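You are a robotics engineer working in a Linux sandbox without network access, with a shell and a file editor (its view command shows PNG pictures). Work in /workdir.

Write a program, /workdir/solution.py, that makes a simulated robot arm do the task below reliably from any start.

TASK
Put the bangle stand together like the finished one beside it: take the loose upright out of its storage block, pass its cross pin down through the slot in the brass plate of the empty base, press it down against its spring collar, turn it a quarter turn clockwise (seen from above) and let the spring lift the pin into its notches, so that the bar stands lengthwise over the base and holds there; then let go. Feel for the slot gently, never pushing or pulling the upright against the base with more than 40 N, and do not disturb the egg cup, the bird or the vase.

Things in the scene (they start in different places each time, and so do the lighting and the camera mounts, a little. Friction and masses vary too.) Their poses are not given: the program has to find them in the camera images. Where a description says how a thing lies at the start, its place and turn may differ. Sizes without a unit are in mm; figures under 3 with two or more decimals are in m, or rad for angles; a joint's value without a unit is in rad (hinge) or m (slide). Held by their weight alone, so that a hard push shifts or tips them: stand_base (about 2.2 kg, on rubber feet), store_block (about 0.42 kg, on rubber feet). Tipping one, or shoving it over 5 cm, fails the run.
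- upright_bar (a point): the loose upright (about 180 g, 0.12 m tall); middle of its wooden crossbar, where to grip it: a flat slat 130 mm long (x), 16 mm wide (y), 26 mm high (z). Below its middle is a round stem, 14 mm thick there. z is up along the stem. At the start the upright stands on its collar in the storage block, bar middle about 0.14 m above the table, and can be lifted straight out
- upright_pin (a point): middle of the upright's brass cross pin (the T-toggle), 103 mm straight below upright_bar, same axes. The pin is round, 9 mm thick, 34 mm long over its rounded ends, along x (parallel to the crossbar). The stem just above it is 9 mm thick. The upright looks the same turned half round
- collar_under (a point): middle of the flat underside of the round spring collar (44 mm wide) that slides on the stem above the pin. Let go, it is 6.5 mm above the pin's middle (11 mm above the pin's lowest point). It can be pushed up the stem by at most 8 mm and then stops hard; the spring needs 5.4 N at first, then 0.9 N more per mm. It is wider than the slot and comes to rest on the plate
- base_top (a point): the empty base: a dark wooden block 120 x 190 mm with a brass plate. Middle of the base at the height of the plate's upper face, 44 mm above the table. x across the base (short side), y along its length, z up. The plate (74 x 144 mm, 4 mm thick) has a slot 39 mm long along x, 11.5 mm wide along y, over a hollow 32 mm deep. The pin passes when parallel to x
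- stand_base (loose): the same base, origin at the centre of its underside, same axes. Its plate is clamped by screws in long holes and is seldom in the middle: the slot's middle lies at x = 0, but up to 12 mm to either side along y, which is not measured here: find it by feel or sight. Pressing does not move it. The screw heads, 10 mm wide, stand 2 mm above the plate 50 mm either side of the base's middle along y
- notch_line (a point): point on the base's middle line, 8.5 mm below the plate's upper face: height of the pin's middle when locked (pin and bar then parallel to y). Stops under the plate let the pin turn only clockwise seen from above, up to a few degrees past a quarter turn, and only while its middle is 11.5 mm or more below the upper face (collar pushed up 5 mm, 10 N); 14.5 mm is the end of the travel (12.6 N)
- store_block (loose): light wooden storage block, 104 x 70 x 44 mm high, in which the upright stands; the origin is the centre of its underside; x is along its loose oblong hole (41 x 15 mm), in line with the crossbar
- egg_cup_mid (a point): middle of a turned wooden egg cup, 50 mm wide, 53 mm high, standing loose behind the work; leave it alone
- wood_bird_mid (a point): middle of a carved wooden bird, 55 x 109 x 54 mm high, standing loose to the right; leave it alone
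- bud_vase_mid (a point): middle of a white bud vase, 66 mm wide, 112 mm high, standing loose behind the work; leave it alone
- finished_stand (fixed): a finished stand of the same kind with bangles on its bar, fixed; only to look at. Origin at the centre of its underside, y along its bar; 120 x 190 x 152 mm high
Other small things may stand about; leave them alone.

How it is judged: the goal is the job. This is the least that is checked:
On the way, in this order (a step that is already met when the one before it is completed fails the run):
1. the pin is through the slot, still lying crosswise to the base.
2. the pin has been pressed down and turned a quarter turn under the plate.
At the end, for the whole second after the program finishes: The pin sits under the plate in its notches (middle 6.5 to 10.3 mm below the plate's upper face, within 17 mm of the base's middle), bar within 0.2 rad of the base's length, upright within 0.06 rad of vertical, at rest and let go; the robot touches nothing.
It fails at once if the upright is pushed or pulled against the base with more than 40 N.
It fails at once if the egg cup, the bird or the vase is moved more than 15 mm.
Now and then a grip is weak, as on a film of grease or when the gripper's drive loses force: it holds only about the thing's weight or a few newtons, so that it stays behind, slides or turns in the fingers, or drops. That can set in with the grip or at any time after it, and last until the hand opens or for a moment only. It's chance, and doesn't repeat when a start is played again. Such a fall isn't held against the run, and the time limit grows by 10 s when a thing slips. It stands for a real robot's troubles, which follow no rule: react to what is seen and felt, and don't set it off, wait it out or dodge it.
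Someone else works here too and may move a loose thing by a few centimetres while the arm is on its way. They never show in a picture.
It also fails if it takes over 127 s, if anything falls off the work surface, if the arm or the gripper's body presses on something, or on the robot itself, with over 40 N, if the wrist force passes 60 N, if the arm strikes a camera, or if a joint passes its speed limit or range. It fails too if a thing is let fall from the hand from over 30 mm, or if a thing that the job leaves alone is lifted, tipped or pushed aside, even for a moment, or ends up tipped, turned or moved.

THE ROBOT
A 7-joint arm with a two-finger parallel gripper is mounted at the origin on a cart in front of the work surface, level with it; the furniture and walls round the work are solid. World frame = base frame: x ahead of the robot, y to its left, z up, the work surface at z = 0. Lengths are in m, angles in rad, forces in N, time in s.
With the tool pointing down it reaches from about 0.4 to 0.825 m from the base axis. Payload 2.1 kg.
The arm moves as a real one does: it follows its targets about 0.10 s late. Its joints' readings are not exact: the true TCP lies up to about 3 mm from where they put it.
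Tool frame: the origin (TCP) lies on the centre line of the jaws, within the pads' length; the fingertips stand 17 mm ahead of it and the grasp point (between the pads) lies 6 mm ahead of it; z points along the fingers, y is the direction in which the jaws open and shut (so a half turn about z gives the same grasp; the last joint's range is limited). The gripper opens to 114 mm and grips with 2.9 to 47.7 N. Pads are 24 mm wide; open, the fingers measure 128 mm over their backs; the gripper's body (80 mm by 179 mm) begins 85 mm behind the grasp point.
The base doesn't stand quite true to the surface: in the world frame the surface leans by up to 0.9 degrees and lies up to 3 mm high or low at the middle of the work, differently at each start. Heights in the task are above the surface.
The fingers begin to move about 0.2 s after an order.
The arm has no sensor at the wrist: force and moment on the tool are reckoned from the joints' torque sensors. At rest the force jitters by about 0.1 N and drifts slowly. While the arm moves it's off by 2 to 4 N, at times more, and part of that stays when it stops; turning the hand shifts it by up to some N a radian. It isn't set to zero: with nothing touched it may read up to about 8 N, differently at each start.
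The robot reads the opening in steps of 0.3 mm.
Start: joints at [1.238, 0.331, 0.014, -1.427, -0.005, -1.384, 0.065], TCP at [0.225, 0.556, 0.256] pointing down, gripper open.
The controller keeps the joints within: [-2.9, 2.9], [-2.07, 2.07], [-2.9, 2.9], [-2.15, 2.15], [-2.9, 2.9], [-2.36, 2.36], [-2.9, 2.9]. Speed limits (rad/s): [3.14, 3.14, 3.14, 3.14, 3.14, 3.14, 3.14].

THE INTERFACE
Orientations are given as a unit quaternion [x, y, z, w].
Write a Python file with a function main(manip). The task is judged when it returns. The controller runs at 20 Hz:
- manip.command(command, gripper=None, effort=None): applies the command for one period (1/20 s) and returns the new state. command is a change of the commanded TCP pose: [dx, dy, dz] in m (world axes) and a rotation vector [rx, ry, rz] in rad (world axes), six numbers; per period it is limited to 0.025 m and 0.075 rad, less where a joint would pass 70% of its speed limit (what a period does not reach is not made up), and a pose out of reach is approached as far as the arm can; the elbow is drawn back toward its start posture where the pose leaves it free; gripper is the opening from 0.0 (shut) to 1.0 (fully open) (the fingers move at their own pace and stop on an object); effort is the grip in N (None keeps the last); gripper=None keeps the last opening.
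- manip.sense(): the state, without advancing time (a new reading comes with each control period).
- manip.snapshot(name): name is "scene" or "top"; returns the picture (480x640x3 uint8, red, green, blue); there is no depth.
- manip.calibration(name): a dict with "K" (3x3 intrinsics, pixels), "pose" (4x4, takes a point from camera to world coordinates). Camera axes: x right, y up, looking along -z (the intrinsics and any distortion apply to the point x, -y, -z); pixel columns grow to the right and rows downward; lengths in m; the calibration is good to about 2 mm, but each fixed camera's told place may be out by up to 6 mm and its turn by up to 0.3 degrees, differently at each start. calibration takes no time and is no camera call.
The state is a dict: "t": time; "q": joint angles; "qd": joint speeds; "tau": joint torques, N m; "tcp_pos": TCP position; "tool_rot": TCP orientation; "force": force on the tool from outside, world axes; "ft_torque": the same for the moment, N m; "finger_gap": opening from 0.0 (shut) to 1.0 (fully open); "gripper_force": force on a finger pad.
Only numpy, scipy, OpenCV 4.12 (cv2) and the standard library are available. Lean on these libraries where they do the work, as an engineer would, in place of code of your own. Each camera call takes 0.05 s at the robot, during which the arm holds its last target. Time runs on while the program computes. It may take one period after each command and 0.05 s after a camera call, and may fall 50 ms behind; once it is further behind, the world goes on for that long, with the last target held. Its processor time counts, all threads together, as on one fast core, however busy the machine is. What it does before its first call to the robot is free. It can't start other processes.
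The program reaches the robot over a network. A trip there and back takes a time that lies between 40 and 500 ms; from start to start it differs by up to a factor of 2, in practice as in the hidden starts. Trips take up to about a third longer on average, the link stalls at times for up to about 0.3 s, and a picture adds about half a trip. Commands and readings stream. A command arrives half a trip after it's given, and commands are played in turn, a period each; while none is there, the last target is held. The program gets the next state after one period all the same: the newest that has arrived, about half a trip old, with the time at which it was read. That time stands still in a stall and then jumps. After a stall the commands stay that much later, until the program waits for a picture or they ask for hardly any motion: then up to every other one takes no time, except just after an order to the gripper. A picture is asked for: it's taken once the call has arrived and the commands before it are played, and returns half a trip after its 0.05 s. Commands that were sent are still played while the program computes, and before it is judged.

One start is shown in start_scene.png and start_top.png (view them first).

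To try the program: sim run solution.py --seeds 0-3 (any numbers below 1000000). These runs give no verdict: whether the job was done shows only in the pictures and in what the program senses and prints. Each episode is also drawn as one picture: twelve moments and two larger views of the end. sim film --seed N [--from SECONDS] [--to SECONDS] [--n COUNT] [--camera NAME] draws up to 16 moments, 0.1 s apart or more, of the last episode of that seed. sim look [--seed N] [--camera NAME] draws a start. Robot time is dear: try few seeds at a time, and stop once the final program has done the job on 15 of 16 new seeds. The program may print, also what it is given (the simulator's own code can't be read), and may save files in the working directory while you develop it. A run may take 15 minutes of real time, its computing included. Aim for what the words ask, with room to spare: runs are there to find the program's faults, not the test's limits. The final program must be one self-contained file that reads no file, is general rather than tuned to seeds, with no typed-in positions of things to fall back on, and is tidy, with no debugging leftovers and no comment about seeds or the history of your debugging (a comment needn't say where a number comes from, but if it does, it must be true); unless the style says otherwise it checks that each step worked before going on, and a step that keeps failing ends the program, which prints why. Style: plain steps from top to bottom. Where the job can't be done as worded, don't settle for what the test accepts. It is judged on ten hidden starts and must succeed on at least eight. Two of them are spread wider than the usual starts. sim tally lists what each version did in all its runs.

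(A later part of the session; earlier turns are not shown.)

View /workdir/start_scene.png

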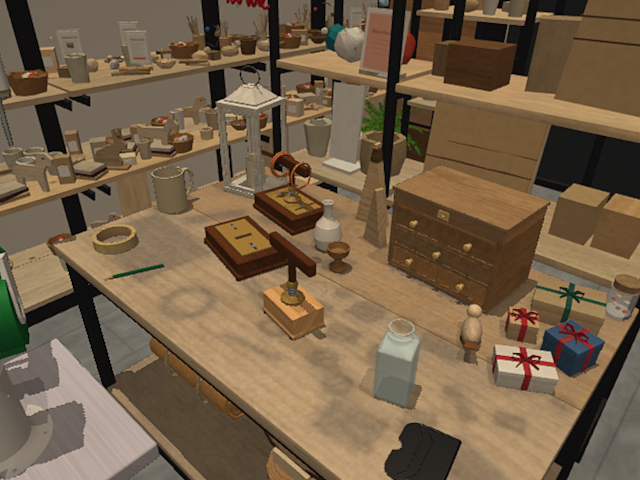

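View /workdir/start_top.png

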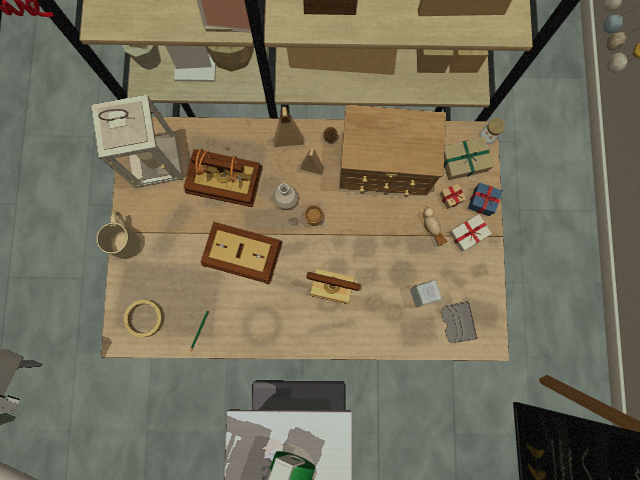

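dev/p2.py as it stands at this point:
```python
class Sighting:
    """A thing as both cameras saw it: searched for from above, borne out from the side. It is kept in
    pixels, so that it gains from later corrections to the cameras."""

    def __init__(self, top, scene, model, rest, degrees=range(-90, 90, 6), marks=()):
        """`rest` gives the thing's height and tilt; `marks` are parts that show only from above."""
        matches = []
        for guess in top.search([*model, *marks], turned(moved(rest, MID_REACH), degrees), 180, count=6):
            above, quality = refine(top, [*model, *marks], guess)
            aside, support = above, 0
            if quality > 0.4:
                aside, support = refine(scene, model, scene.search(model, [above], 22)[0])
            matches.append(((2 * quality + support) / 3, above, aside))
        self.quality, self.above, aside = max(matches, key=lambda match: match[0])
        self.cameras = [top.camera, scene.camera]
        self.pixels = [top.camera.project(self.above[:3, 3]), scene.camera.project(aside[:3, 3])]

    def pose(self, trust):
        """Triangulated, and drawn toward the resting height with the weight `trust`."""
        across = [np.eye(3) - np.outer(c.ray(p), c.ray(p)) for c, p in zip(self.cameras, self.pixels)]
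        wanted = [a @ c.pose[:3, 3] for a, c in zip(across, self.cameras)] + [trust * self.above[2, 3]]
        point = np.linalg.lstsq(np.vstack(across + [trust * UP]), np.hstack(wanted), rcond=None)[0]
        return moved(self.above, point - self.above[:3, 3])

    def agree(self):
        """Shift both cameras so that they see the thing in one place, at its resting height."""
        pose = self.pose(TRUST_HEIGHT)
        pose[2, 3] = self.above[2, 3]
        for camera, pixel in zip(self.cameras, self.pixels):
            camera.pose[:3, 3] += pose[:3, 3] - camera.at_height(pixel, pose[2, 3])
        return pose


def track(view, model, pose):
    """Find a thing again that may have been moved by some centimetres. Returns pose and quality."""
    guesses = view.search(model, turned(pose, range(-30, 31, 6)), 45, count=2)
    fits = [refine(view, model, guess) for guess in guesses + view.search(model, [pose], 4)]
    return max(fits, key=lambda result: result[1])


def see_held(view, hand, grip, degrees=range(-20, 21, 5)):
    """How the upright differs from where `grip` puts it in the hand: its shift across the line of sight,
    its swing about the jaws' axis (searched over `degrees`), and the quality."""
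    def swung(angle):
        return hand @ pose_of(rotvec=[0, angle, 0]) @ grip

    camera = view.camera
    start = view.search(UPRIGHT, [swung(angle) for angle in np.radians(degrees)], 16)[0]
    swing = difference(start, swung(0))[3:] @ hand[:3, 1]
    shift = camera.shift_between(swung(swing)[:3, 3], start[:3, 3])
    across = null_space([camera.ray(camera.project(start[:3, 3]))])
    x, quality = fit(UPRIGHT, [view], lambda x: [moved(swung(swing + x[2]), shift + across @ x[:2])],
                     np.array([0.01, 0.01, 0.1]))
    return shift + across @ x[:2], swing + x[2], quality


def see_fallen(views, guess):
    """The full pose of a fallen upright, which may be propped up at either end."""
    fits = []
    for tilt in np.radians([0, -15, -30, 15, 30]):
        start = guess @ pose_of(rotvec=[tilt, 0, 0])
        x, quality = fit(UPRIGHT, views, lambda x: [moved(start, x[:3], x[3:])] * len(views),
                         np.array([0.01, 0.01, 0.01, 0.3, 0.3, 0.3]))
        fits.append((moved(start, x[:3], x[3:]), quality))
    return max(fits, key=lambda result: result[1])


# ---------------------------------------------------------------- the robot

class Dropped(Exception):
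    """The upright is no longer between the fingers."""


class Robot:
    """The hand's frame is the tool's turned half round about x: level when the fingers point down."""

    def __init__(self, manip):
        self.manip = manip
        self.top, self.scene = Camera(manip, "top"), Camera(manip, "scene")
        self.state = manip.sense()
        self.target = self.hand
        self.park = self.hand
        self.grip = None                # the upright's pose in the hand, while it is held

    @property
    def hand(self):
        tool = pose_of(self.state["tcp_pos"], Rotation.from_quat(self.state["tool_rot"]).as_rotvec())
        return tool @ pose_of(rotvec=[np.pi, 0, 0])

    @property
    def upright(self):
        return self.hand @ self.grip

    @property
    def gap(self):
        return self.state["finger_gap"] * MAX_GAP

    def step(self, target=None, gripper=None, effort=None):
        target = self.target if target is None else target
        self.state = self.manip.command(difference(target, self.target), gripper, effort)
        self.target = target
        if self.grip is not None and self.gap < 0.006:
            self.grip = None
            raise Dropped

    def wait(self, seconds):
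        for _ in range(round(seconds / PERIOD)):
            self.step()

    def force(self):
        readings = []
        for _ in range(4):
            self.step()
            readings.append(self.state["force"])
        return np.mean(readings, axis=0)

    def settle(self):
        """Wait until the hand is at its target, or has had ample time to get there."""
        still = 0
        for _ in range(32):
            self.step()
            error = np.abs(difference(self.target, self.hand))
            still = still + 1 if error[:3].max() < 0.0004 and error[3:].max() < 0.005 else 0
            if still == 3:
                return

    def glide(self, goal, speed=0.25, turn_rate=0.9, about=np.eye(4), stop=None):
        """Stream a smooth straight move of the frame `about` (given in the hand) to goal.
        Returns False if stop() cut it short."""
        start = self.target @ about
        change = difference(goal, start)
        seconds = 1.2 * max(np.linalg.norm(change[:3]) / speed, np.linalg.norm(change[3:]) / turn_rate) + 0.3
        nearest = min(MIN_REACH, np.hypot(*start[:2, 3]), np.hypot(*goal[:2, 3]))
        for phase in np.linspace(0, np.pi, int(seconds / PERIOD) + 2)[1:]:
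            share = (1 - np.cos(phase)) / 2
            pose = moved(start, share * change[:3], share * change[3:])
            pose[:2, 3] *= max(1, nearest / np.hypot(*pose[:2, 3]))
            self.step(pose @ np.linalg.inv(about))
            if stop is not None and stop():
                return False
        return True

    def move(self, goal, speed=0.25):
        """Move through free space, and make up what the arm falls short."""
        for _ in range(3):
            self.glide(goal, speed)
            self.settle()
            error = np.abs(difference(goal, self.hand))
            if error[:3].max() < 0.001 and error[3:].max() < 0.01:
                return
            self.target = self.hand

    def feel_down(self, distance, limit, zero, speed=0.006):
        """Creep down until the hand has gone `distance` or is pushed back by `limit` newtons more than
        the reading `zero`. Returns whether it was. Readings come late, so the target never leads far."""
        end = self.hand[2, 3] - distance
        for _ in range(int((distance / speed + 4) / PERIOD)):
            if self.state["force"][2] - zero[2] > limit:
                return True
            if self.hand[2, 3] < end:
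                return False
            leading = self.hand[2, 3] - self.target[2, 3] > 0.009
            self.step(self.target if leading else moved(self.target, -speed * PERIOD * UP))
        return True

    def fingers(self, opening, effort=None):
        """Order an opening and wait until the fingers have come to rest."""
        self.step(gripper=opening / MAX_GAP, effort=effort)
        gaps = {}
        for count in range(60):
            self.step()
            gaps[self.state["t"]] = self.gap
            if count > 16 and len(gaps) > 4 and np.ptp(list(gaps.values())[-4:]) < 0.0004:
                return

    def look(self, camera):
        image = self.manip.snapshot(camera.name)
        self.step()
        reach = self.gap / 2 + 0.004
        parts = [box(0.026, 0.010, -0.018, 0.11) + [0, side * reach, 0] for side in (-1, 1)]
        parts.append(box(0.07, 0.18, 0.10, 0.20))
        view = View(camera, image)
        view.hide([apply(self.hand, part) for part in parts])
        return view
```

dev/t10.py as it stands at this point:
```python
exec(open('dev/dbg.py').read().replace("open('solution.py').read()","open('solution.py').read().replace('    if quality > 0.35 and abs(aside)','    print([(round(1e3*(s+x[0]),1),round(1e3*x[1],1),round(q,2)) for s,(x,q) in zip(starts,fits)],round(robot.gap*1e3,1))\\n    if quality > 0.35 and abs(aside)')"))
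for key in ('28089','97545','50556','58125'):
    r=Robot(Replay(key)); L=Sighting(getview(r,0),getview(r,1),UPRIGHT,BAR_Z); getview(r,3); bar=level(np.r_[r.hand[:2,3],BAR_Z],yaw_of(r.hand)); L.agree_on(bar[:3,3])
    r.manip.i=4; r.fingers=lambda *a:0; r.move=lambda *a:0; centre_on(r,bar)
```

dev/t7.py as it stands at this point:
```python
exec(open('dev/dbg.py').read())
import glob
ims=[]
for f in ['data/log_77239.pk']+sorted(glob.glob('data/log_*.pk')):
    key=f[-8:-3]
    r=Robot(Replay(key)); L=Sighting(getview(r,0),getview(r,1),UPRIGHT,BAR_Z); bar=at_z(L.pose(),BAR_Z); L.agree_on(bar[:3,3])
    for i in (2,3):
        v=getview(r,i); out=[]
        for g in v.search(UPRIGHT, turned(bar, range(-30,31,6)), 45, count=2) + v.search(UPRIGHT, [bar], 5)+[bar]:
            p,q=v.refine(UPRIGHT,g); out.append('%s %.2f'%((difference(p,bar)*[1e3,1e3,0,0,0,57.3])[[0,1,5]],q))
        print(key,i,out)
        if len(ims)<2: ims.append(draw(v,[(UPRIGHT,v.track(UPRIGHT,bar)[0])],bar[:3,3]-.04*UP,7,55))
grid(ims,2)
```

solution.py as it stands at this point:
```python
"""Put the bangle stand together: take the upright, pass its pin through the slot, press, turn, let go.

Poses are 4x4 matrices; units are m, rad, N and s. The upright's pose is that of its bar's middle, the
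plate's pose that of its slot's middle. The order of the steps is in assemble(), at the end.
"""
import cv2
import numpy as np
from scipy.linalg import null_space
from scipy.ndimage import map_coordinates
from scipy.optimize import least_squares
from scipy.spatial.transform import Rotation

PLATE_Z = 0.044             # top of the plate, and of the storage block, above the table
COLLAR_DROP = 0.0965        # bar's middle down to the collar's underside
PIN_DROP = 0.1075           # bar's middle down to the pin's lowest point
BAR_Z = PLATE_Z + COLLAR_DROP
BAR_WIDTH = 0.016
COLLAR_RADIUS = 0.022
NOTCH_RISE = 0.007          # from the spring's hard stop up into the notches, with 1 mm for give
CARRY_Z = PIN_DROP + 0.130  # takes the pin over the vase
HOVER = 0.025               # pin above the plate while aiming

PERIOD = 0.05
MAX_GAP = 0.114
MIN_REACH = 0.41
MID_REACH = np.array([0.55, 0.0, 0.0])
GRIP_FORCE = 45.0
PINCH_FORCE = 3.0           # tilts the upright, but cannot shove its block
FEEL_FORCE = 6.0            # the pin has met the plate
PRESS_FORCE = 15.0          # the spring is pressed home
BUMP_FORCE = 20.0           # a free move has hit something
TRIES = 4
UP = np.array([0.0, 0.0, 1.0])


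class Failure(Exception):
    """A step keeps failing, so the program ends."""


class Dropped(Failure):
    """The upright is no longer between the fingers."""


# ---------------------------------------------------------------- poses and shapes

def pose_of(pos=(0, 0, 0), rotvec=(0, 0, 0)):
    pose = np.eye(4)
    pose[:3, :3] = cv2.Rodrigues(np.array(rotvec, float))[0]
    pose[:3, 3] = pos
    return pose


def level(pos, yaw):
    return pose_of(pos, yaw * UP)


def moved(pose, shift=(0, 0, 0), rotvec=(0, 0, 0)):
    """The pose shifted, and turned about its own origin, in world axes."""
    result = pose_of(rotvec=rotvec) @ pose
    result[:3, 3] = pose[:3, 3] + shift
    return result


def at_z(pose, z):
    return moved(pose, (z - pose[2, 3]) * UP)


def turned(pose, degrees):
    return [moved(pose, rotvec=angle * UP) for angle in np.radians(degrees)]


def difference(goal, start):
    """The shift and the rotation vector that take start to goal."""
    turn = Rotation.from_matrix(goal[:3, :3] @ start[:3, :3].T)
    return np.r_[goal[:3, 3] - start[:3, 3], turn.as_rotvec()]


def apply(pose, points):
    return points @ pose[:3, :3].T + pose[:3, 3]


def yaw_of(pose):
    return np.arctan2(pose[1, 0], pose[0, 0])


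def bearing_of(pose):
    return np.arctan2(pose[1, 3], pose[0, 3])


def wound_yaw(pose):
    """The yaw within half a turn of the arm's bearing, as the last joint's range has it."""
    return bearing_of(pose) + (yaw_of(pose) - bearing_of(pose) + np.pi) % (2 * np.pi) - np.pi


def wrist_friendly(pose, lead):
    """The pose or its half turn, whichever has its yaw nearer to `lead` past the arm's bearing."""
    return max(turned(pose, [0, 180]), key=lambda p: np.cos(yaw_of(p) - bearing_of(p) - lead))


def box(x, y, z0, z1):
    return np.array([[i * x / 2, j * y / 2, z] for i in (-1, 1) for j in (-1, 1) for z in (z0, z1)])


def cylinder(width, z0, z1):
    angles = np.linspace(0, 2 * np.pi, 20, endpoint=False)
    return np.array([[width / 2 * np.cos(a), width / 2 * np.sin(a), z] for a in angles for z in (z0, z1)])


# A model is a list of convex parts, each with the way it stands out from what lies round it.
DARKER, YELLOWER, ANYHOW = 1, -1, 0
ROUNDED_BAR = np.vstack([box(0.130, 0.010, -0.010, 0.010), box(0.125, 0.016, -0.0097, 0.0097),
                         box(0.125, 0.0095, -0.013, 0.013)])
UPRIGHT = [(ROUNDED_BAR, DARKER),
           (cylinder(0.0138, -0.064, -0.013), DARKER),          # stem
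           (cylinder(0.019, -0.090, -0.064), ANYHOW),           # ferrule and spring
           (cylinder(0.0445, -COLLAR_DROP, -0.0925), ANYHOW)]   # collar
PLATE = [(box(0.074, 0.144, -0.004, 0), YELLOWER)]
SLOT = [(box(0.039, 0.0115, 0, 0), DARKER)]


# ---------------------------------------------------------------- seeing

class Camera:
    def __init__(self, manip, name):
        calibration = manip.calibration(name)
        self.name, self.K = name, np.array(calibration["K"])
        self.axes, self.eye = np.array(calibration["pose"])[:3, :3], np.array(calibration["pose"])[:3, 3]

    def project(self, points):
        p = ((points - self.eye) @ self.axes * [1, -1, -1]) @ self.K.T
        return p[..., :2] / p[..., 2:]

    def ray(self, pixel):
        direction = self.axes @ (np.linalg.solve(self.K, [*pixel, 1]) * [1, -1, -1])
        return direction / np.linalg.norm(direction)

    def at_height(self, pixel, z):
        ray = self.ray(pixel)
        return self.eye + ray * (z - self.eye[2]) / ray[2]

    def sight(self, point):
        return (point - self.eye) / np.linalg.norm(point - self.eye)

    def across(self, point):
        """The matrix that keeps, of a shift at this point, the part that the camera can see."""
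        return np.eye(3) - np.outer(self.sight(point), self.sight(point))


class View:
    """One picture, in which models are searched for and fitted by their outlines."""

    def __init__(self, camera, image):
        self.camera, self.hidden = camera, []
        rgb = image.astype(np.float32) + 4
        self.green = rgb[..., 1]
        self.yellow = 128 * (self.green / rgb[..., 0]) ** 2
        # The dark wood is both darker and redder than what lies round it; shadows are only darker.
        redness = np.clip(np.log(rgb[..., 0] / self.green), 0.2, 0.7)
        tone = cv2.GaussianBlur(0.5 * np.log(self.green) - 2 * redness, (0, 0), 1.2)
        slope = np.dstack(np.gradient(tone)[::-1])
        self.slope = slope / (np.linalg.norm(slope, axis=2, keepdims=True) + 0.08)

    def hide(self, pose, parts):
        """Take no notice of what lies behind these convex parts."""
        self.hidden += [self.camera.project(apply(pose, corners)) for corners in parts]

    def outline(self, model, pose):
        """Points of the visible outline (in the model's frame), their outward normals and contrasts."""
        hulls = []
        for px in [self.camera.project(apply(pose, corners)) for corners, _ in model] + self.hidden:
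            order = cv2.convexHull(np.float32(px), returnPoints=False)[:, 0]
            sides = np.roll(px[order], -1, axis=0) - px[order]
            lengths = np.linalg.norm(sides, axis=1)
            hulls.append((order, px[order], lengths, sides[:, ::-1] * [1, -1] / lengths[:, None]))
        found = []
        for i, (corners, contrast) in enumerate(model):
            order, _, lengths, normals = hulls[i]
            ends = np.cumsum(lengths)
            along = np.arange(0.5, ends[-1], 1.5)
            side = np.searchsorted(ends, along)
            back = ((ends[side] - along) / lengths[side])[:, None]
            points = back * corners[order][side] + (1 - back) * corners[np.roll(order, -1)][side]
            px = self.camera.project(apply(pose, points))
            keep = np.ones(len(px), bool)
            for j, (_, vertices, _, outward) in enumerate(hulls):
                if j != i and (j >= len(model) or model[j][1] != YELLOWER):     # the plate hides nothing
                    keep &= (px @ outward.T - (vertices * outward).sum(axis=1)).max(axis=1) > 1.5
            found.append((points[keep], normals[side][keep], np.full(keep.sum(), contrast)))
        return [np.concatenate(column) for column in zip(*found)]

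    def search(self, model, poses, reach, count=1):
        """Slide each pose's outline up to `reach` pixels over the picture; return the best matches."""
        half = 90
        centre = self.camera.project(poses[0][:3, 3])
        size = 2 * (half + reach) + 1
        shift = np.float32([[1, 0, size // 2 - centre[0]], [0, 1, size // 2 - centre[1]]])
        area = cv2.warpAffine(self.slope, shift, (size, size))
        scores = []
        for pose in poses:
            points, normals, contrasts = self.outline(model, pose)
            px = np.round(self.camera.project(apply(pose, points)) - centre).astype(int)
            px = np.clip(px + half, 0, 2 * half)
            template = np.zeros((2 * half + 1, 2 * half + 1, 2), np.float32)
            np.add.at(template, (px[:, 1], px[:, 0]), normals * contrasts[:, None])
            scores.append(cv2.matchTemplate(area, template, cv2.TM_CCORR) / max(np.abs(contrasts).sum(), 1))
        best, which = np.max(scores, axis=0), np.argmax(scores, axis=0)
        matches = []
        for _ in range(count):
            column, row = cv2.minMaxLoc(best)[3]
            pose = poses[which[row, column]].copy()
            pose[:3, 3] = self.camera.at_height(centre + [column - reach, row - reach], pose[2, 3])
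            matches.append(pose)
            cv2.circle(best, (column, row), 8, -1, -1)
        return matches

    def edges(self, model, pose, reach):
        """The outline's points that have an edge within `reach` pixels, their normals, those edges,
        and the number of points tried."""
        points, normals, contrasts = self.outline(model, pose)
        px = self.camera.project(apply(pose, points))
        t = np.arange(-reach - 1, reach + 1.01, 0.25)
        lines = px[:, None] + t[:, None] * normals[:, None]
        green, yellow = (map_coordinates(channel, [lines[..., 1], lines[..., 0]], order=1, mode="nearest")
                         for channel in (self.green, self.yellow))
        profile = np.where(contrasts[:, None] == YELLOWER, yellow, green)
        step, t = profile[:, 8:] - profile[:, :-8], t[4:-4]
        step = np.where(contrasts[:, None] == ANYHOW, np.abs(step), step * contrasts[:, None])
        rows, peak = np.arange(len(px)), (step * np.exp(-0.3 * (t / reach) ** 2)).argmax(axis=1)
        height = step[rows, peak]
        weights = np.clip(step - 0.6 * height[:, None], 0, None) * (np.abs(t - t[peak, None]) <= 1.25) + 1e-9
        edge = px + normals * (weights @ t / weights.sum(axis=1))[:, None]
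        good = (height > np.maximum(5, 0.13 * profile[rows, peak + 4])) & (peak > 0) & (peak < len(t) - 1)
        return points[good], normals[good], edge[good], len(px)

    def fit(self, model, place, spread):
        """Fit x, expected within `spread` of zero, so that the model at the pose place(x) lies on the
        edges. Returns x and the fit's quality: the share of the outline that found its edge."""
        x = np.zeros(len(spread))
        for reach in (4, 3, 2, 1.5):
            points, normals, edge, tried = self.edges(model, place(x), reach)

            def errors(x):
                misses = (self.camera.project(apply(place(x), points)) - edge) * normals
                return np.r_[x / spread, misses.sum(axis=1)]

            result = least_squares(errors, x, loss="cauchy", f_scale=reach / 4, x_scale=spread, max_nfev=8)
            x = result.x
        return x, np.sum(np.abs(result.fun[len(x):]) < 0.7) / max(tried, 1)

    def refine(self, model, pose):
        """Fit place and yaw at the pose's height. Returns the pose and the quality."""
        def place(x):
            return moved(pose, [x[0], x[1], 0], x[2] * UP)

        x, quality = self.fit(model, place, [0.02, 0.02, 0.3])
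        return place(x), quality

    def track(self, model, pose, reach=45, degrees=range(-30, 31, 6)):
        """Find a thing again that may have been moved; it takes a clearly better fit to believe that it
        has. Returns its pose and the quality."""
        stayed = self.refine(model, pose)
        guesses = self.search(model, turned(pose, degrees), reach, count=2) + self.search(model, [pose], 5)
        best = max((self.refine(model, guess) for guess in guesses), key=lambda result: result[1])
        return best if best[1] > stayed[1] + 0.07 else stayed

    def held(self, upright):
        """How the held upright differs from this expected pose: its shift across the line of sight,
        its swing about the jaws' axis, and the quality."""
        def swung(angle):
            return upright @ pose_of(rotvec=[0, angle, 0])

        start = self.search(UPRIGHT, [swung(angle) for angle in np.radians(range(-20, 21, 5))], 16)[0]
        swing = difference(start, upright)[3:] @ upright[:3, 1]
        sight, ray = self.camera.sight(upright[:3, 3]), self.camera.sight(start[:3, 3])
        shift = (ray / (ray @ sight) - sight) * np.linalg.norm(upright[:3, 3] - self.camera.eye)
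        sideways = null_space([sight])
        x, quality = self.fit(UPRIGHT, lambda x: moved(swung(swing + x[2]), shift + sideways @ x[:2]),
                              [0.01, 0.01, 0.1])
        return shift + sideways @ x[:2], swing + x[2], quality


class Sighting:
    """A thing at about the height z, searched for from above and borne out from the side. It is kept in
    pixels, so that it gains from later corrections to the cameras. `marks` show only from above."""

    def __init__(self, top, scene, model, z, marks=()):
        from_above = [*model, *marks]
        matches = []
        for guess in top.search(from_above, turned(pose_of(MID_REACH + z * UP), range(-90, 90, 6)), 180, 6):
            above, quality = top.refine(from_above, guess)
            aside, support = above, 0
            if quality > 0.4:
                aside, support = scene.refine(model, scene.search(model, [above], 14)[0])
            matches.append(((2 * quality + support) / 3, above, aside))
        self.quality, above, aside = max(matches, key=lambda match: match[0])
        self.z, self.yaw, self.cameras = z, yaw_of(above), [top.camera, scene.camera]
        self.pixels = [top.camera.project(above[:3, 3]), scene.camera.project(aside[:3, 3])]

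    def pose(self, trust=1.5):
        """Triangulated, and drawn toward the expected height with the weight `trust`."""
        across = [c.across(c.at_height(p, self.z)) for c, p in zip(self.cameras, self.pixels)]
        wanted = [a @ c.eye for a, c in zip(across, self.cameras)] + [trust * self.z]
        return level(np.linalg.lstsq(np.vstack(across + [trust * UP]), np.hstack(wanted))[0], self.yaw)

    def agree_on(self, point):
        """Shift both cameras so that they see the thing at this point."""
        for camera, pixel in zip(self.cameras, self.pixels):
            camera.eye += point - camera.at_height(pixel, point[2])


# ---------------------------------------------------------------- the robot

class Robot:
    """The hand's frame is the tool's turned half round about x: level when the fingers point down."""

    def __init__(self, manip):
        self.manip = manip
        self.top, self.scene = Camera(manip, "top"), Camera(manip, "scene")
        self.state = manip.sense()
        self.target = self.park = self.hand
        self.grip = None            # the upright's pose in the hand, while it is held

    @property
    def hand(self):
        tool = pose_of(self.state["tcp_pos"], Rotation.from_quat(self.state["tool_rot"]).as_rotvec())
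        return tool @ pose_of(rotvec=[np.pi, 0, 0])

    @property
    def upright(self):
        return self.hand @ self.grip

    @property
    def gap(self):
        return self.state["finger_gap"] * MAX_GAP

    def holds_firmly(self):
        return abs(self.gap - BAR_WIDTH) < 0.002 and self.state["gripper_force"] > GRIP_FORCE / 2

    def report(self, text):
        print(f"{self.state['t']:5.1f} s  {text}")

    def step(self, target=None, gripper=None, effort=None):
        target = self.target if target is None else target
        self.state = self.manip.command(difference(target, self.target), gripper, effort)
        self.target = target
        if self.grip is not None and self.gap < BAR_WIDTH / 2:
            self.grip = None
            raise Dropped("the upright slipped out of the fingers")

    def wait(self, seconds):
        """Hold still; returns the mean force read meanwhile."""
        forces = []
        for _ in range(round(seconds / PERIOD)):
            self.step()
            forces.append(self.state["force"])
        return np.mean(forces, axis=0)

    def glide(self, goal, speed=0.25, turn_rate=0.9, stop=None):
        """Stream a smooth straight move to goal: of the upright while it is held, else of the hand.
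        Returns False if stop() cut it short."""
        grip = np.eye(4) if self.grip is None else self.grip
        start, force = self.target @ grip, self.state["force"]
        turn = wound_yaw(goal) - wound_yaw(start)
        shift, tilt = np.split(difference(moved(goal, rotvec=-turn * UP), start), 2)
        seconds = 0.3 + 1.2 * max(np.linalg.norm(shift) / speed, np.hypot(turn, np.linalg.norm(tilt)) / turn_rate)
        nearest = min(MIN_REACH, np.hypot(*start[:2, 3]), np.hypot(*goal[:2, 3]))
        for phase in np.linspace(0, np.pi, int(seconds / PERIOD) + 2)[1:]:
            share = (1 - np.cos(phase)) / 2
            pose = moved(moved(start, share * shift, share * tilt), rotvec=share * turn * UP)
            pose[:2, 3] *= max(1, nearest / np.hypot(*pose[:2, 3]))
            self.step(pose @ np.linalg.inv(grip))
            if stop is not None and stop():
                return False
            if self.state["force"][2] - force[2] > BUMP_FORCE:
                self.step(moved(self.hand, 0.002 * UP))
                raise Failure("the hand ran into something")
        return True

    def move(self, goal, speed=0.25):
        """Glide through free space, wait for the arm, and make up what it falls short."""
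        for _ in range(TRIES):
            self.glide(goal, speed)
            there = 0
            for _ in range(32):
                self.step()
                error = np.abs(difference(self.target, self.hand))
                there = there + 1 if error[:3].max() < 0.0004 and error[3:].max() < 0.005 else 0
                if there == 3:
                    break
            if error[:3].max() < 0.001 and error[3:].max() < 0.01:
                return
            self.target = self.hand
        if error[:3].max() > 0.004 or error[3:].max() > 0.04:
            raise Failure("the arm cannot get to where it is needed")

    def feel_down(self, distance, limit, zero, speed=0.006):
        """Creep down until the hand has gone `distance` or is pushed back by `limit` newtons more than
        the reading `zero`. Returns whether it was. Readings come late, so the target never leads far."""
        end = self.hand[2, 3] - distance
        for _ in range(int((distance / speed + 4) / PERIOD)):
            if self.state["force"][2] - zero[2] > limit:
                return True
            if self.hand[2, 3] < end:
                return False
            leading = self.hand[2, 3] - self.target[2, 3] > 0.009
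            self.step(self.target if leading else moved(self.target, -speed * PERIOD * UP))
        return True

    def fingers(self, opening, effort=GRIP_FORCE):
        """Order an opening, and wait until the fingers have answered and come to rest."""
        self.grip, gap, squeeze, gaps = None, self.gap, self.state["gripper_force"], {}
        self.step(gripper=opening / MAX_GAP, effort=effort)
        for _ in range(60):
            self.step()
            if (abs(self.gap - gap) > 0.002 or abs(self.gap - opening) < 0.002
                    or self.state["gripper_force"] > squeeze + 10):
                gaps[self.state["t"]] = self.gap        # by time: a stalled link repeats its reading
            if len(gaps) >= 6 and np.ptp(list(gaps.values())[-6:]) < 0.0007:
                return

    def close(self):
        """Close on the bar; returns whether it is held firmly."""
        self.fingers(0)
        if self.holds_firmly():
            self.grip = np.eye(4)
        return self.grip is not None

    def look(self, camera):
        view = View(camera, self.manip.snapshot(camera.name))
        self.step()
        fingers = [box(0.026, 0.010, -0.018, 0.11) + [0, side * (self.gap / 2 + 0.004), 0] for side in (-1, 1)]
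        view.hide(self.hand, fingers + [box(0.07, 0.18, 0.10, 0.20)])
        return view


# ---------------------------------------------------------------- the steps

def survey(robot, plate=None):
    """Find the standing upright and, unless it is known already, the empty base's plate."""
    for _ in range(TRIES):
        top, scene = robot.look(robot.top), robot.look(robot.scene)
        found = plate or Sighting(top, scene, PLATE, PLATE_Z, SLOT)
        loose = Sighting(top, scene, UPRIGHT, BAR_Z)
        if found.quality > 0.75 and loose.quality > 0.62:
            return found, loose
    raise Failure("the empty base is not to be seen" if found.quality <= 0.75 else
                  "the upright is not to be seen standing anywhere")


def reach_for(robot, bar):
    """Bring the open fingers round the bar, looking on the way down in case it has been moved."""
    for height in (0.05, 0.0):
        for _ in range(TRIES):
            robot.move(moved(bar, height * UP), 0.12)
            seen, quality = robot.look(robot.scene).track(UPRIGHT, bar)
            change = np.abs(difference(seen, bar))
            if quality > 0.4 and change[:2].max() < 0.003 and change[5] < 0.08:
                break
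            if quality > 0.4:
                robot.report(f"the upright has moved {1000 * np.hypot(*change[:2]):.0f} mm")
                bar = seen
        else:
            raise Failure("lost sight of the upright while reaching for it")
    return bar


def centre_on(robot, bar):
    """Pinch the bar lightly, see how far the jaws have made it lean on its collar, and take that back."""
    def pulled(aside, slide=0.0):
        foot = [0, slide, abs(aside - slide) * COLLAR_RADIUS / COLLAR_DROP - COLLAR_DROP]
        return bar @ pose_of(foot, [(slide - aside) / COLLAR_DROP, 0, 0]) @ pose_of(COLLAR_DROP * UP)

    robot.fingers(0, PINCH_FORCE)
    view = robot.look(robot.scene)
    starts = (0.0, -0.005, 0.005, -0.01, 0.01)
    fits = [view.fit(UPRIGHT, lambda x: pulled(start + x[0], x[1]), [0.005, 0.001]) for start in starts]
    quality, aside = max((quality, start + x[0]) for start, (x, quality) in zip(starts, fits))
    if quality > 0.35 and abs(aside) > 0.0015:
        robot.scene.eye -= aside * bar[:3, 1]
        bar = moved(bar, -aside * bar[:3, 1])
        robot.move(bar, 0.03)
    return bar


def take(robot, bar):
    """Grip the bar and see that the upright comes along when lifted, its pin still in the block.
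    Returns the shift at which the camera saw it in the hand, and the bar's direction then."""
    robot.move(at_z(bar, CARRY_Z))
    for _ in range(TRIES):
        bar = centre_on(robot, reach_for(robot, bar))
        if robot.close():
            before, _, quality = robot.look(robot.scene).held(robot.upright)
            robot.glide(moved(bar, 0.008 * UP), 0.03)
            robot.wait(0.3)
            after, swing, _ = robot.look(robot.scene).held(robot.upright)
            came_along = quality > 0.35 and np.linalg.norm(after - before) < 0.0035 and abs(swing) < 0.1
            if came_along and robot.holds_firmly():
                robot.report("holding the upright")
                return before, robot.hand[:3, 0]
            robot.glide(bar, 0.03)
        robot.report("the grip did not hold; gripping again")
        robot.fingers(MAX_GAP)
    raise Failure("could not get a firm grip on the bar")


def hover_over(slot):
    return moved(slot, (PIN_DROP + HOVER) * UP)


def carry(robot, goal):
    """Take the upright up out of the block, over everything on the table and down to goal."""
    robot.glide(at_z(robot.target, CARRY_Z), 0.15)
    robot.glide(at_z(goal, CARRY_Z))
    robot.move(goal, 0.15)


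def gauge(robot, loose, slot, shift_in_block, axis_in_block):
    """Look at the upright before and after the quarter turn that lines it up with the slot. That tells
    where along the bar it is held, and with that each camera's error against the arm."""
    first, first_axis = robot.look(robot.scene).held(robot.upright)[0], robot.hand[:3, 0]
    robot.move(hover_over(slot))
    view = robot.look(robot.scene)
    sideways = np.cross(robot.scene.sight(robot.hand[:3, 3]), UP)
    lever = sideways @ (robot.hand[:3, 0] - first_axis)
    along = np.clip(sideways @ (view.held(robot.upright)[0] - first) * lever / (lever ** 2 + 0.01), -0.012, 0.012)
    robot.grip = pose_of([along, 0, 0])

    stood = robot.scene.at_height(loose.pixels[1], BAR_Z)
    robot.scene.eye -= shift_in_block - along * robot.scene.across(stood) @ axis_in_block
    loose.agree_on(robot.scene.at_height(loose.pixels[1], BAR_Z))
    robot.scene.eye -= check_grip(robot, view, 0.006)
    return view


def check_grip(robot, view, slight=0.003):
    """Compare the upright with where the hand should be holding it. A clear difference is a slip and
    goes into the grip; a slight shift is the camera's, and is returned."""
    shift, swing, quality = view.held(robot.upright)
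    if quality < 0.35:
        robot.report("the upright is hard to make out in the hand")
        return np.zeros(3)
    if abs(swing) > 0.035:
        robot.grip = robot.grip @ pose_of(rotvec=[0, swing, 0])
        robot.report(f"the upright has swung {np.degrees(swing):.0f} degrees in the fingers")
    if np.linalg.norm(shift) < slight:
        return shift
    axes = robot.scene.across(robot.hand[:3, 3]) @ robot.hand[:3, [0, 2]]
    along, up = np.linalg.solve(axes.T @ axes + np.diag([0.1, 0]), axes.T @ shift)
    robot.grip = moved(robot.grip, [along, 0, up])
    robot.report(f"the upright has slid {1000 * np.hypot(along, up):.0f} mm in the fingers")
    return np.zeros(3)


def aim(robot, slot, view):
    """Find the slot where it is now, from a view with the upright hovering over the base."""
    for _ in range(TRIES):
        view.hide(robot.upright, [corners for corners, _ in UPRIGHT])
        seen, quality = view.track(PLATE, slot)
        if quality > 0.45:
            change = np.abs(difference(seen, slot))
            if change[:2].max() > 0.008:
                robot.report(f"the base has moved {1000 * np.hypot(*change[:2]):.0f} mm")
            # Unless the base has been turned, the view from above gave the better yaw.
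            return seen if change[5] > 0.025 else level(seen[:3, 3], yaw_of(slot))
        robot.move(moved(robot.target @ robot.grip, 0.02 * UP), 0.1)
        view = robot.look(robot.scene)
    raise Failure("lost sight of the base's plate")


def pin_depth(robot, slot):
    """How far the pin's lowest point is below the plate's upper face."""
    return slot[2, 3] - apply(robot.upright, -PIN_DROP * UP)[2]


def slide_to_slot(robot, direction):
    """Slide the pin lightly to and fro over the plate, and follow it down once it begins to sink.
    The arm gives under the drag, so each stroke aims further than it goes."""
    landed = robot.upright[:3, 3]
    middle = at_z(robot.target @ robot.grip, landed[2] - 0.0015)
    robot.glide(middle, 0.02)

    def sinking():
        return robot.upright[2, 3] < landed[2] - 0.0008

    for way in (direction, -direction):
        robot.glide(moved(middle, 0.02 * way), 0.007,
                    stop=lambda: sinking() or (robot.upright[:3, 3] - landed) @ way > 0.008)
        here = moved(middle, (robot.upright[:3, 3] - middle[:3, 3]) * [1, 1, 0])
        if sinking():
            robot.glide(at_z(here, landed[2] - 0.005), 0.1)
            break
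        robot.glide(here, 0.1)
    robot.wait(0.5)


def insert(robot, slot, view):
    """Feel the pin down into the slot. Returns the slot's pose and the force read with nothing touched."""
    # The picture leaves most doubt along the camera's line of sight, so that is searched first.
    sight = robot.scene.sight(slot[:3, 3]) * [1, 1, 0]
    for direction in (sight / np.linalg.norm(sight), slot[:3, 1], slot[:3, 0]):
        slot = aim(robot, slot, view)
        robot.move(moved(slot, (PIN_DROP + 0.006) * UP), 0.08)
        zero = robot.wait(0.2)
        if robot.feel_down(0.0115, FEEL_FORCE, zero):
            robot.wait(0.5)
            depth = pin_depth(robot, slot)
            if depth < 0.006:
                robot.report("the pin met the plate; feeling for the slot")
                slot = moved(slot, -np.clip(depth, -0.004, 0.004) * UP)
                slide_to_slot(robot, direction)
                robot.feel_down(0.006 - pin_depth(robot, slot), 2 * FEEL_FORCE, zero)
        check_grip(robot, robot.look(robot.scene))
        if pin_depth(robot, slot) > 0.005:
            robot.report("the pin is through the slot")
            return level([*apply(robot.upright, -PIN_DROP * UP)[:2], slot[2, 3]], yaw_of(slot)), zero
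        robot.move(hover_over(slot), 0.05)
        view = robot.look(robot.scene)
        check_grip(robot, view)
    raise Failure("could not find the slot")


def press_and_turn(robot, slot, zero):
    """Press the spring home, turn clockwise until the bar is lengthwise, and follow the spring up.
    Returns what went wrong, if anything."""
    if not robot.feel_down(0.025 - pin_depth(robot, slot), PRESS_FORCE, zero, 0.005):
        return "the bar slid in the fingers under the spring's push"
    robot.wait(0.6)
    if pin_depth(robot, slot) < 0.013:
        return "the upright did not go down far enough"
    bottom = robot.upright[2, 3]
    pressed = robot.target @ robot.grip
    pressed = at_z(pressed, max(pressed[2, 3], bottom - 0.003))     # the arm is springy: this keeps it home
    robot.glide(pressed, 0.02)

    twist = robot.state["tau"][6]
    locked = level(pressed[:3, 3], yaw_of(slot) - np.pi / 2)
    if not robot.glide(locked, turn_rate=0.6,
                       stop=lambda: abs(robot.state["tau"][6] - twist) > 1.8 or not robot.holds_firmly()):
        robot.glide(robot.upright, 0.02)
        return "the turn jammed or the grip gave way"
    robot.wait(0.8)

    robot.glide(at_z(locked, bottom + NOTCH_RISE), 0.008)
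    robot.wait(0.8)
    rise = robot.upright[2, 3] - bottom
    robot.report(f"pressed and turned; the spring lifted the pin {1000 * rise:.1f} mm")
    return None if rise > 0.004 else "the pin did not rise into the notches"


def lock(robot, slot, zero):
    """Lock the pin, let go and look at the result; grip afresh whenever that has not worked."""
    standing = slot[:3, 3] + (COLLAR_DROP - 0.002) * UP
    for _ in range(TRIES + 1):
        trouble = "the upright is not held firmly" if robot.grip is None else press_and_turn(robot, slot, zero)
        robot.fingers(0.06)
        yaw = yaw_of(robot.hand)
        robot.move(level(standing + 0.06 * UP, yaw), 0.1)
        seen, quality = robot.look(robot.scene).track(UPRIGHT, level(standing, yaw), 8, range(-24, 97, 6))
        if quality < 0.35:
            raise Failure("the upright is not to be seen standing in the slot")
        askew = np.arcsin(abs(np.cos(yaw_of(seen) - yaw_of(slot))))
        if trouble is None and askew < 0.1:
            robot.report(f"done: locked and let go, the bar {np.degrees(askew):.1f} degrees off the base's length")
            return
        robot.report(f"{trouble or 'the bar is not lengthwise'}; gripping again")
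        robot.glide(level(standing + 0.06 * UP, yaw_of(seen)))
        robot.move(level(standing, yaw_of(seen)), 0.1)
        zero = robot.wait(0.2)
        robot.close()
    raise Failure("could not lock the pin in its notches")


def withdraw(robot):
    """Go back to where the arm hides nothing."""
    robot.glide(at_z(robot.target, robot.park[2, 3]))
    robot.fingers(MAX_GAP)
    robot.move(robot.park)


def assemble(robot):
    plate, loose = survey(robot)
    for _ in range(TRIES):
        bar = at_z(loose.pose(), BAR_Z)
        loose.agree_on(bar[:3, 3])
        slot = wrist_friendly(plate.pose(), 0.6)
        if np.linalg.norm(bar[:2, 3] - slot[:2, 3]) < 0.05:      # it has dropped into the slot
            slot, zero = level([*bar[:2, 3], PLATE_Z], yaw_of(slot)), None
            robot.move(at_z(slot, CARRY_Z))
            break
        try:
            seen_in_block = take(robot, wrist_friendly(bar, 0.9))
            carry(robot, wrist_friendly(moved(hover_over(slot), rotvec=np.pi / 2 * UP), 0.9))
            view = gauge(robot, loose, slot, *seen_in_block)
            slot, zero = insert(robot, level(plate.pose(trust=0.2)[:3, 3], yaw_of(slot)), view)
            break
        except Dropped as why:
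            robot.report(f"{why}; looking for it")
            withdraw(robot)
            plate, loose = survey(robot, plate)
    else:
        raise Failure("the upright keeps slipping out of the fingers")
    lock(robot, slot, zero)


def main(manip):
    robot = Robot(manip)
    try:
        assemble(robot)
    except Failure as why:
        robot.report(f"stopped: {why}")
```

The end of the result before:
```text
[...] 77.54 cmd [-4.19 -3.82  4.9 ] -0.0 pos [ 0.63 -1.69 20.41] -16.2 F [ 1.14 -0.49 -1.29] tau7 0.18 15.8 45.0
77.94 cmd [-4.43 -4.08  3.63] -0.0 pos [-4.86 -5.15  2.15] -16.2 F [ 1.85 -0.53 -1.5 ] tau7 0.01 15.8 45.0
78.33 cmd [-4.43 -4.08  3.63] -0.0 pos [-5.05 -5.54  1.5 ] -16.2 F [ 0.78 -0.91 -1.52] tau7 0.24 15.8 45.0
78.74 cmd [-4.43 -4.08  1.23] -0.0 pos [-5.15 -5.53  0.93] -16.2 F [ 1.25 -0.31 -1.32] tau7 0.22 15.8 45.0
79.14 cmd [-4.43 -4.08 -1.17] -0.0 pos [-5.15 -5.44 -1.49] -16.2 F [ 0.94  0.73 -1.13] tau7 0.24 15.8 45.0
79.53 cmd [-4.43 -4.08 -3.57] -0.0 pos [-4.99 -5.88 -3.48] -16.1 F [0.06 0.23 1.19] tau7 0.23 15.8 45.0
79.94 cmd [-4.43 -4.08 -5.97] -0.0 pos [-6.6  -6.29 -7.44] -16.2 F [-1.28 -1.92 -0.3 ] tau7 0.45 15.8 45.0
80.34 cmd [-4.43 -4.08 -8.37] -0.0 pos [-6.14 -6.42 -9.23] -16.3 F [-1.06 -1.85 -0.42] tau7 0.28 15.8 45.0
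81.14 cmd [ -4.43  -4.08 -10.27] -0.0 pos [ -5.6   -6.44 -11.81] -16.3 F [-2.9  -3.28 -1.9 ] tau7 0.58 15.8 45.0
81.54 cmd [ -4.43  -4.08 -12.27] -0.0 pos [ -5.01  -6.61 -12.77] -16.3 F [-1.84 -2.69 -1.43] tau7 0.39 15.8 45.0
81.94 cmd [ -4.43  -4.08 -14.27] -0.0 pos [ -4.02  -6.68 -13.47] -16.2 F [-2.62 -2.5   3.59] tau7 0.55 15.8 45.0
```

```bash
cd /workdir; python3 - <<'E'
s=open('solution.py').read()
def cut(a,b,new):
    global s
    i=s.index(a); j=s.index(b,i); s=s[:i]+new+s[j:]
cut("    def track(","class Sighting",'''    def track(self, model, pose, reach=40, degrees=range(-30, 31, 6)):
        """Find a thing again that may have been moved. Returns its pose and the quality."""
        guesses = self.search(model, turned(pose, degrees), reach, count=3) + self.search(model, [pose], 5)
        near = [guess for guess in guesses if np.linalg.norm(guess[:3, 3] - pose[:3, 3]) < 0.08]
        return believe(self.refine(model, pose), [self.refine(model, guess) for guess in near])

    def held(self, upright):
        """How the held upright differs from this expected pose: its shift across the line of sight,
        its swing about the jaws' axis, and the quality."""
        sight = self.camera.sight(upright[:3, 3])
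        sideways = null_space([sight])

        def swung(angle):
            return upright @ pose_of(rotvec=[0, angle, 0])

        def fit_from(start):
            swing = difference(start, upright)[3:] @ upright[:3, 1]
            ray = self.camera.sight(start[:3, 3])
            shift = (ray / (ray @ sight) - sight) * np.linalg.norm(upright[:3, 3] - self.camera.eye)
            x, quality = self.fit(UPRIGHT, lambda x: moved(swung(swing + x[2]), shift + sideways @ x[:2]),
                                  [0.01, 0.01, 0.1])
            return shift + sideways @ x[:2], swing + x[2], quality

        guesses = self.search(UPRIGHT, [swung(angle) for angle in np.radians(range(-25, 26, 5))], 16, count=2)
        guesses += self.search(UPRIGHT, [upright], 4)
        return believe(fit_from(upright), [fit_from(guess) for guess in guesses])


def believe(expected, others):
    """Of these fits, each ending in its quality, keep the expected one unless another is clearly better."""
    best = max(others, key=lambda fit: fit[-1])
    return best if best[-1] > max(expected[-1] + 0.07, CLEAR) else expected


''')
s=s.replace("TRIES = 4\n","CLEAR, FAINT = 0.48, 0.3    # qualities of a fit: sure, and good only where the thing was expected\nTRIES = 4\n")
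s=s.replace("PRESS_FORCE = 15.0 ","PRESS_FORCE = 16.0 ").replace("# a free move has hit something","# a move has run into something, or caught on it")
s=s.replace("        self.grip = None            # the upright's","        self.unloaded = self.state[\"force\"][2]\n        self.grip = None            # the upright's")
s=s.replace('''            if self.state["force"][2] - force[2] > BUMP_FORCE:
                self.step(moved(self.hand, 0.002 * UP))
                raise Failure("the hand ran into something")
''','''            if not self.unloaded - BUMP_FORCE < self.state["force"][2] < force + BUMP_FORCE:
                self.step(self.hand)
                raise Failure("the hand ran into something or caught on it")
''').replace('start, force = self.target @ grip, self.state["force"]','start, force = self.target @ grip, self.state["force"][2]')
cut("    def move(","    def feel_down",'''    def settle(self):
        """Wait for the hand to reach its target. Returns how far off it stays, in m and in rad."""
        there = 0
        for _ in range(32):
            self.step()
            off = np.abs(difference(self.target, self.hand)).reshape(2, 3).max(axis=1)
            there = there + 1 if all(off < [0.0004, 0.005]) else 0
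            if there == 3:
                break
        return off

    def move(self, goal, speed=0.25):
        """Glide to a place clear of everything, and make up what the arm falls short."""
        self.glide(goal, speed)
        if any(self.settle() > [0.001, 0.01]):
            self.target = self.hand
            self.glide(goal, speed)
            if any(self.settle() > [0.005, 0.05]):
                raise Failure("the arm cannot get to where it is needed")

''')
cut("def reach_for(","def centre_on",'''def reach_for(robot, bar):
    """Bring the open fingers round the bar, looking on the way down in case it has been moved."""
    for height in (0.05, 0.0):
        for _ in range(TRIES):
            robot.move(moved(bar, height * UP), 0.12)
            seen, quality = robot.look(robot.scene).track(UPRIGHT, bar)
            change = np.abs(difference(seen, bar))
            if quality > CLEAR and (change[:2].max() > 0.003 or change[5] > 0.08):
                robot.report(f"the upright has moved {1000 * np.hypot(*change[:2]):.0f} mm")
                bar = seen
            elif quality > FAINT:
                break
        else:
            raise Failure("lost sight of the upright while reaching for it")
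    return bar


''')
s=s.replace("if quality > 0.35 and abs(aside) > 0.0015:","if quality > FAINT and abs(aside) > 0.0015:")
cut("            before, _, quality = robot.look","            robot.glide(bar, 0.03)",'''            before, _, quality = robot.look(robot.scene).held(robot.upright)
            robot.glide(moved(bar, 0.008 * UP), 0.03)
            robot.wait(0.3)
            after, swing, _ = robot.look(robot.scene).held(robot.upright)
            slipped = quality > FAINT and (np.linalg.norm(after - before) > 0.0035 or abs(swing) > 0.1)
            if robot.holds_firmly() and not slipped:
                robot.report("holding the upright")
                return before if quality > FAINT else np.zeros(3), robot.hand[:3, 0]
''')
cut("def gauge(","    stood = robot.scene",'''def see_clearly(robot):
    """Look at the hovering upright; raise it if it is lost against dark wood behind.
    Returns the view and the upright's shift in it."""
    for _ in range(TRIES):
        view = robot.look(robot.scene)
        shift, _, quality = view.held(robot.upright)
        if quality > CLEAR:
            return view, shift
        robot.move(moved(robot.target @ robot.grip, 0.03 * UP), 0.1)
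    raise Failure("the upright is not to be made out in the hand")


def gauge(robot, loose, slot, shift_in_block, axis_in_block):
    """Look at the upright before and after the quarter turn that lines it up with the slot. That tells
    where along the bar it is held, and with that each camera's error against the arm."""
    (_, first), first_axis = see_clearly(robot), robot.hand[:3, 0]
    robot.move(hover_over(slot))
    view, second = see_clearly(robot)
    sideways = np.cross(robot.scene.sight(robot.hand[:3, 3]), UP)
    lever = sideways @ (robot.hand[:3, 0] - first_axis)
    along = np.clip(sideways @ (second - first) * lever / (lever ** 2 + 0.01), -0.012, 0.012)
    robot.grip = pose_of([along, 0, 0])

''')
s=s.replace('''    if quality < 0.35:
        robot.report("the upright is hard to make out in the hand")
        return np.zeros(3)
''','''    if quality < CLEAR:
        return np.zeros(3)
''')
s=s.replace("        if quality > 0.45:\n            change","        if quality > CLEAR:\n            change")
cut("        robot.move(moved(slot, (PIN_DROP + 0.006) * UP), 0.08)","def press_and_turn",'''        robot.glide(moved(slot, (PIN_DROP + 0.008) * UP), 0.08)
        robot.settle()
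        zero = robot.wait(0.2)
        if robot.feel_down(0.0135, FEEL_FORCE, zero):
            robot.wait(0.5)
            depth = pin_depth(robot, slot)
            if depth < 0.006:
                robot.report("the pin met the plate; feeling for the slot")
                slot = moved(slot, -np.clip(depth, -0.006, 0.004) * UP)
                slide_to_slot(robot, direction)
                robot.feel_down(0.006 - pin_depth(robot, slot), 1.5 * FEEL_FORCE, zero)
        check_grip(robot, robot.look(robot.scene))
        if pin_depth(robot, slot) > 0.005:
            robot.report("the pin is through the slot")
            return level([*apply(robot.upright, -PIN_DROP * UP)[:2], slot[2, 3]], yaw_of(slot)), zero
        robot.glide(moved(robot.upright, HOVER * UP), 0.05)
        robot.move(hover_over(slot), 0.05)
        view, _ = see_clearly(robot)
        check_grip(robot, view)
    raise Failure("could not find the slot")


''')
s=s.replace('''        if quality < 0.35:
            raise Failure("the upright is not to be seen standing in the slot")
        askew''','''        if quality < FAINT:
            seen = level(standing, yaw)
            robot.report("the upright is hard to make out; going by feel")
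        askew''')
open('solution.py','w').write(s)
E
cat > dev/t11.py <<'E'
exec(open('dev/dbg.py').read())
import glob
for f in sorted(glob.glob('data/log_*.pk')):
    key=f[-8:-3]; r=Robot(Replay(key)); L=Sighting(getview(r,0),getview(r,1),UPRIGHT,BAR_Z); L.agree_on(at_z(L.pose(),BAR_Z)[:3,3]); out=[]
    for i in range(4,len(r.manip.pics)):
        v=getview(r,i)
        if not .015<r.gap<0.0163 or r.state['gripper_force']<20: continue
        o,sw,q=v.held(r.hand); out.append('%.0f/%.0f/%.2f'%(np.linalg.norm(o)*1e3,sw*57.3,q))
    print(key,*out)
E
python3 dev/t11.py; sim run solution.py --seeds 21
```

```text
07646 0/0/0.82 0/0/0.73 3/-5/0.48 11/1/0.62 15/20/0.58 15/19/0.50 14/20/0.69 14/19/0.49 14/19/0.71
09667 3/-0/0.87 3/-1/0.84 3/-0/0.88 1/1/0.72 2/1/0.71 2/1/0.74
18059 5/2/0.58 5/0/0.58 4/0/0.71 6/0/0.82 6/0/0.84 6/0/0.82
19330 3/0/0.74 3/-0/0.68 4/-0/0.73 10/-0/0.69 10/0/0.70
20662 0/-1/0.84 0/-1/0.81 3/-0/0.84 3/-0/0.90 3/-0/0.86
28089 2/-1/0.70 3/-0/0.73 2/-1/0.69 7/-0/0.82 7/-1/0.74
30007 2/-1/0.72 2/-1/0.79 6/-1/0.87 6/0/0.86 6/0/0.84 6/0/0.84 6/0/0.84 6/0/0.84
39301 0/-1/0.81 1/-1/0.75
49203 0/-0/0.90 0/-1/0.75 2/-1/0.92 3/-1/0.92 3/-1/0.86 3/-1/0.71
50250 1/0/0.83 2/3/0.61 1/-0/0.78 2/0/0.84 2/0/0.82 1/1/0.74
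50556 5/-1/0.84 6/-1/0.85 6/-1/0.88 6/-0/0.86 5/-0/0.82
52882 0/0/0.82 0/0/0.78 1/0/0.82 2/0/0.76 3/0/0.77 3/-2/0.64
58125 3/-1/0.78 3/-0/0.81 2/-1/0.68 1/1/0.67 2/1/0.80
62156 0/-1/0.83 2/-1/0.73
63809 3/-0/0.57 5/1/0.62 2/0/0.63 2/0/0.66 2/0/0.80 8/1/0.69 8/1/0.62
69055 5/0/0.88 4/-0/0.64 5/0/0.77 7/1/0.85
77239 4/-1/0.67 4/-1/0.67
87805 1/-1/0.90 2/-1/0.75 3/-1/0.70 4/-0/0.88 3/-0/0.92
91037 2/0/0.74 3/0/0.59 2/0/0.77 8/0/0.76 9/0/0.77
94197 1/-1/0.87 1/-1/0.71 1/-1/0.83 2/-1/0.87
95523 0/1/0.79 1/0/0.80 0/0/0.85 0/1/0.86 0/1/0.79
97545 2/-0/0.78 2/-0/0.78 3/0/0.82 3/1/0.75 3/1/0.78
97871 1/-0/0.85 0/-0/0.83 3/-1/0.73 5/0/0.82 5/0/0.84
seed 21: ran (45.36 s, 1.59 s of it while the program computed)
  peaks (forces smoothed over 0.04 s; joint_speed as a share of its limit): {'wrist_N': 19.61, 'joint_speed': 0.33}
  printed:
     16.3 s  holding the upright
     30.4 s  the pin is through the slot
     40.8 s  pressed and turned; the spring lifted the pin 5.7 mm
     43.8 s  done: locked and let go, the bar 0.1 degrees off the base's length
seed 21 drawn, picture: /workdir/pics/film_60_21.png
1 run
```

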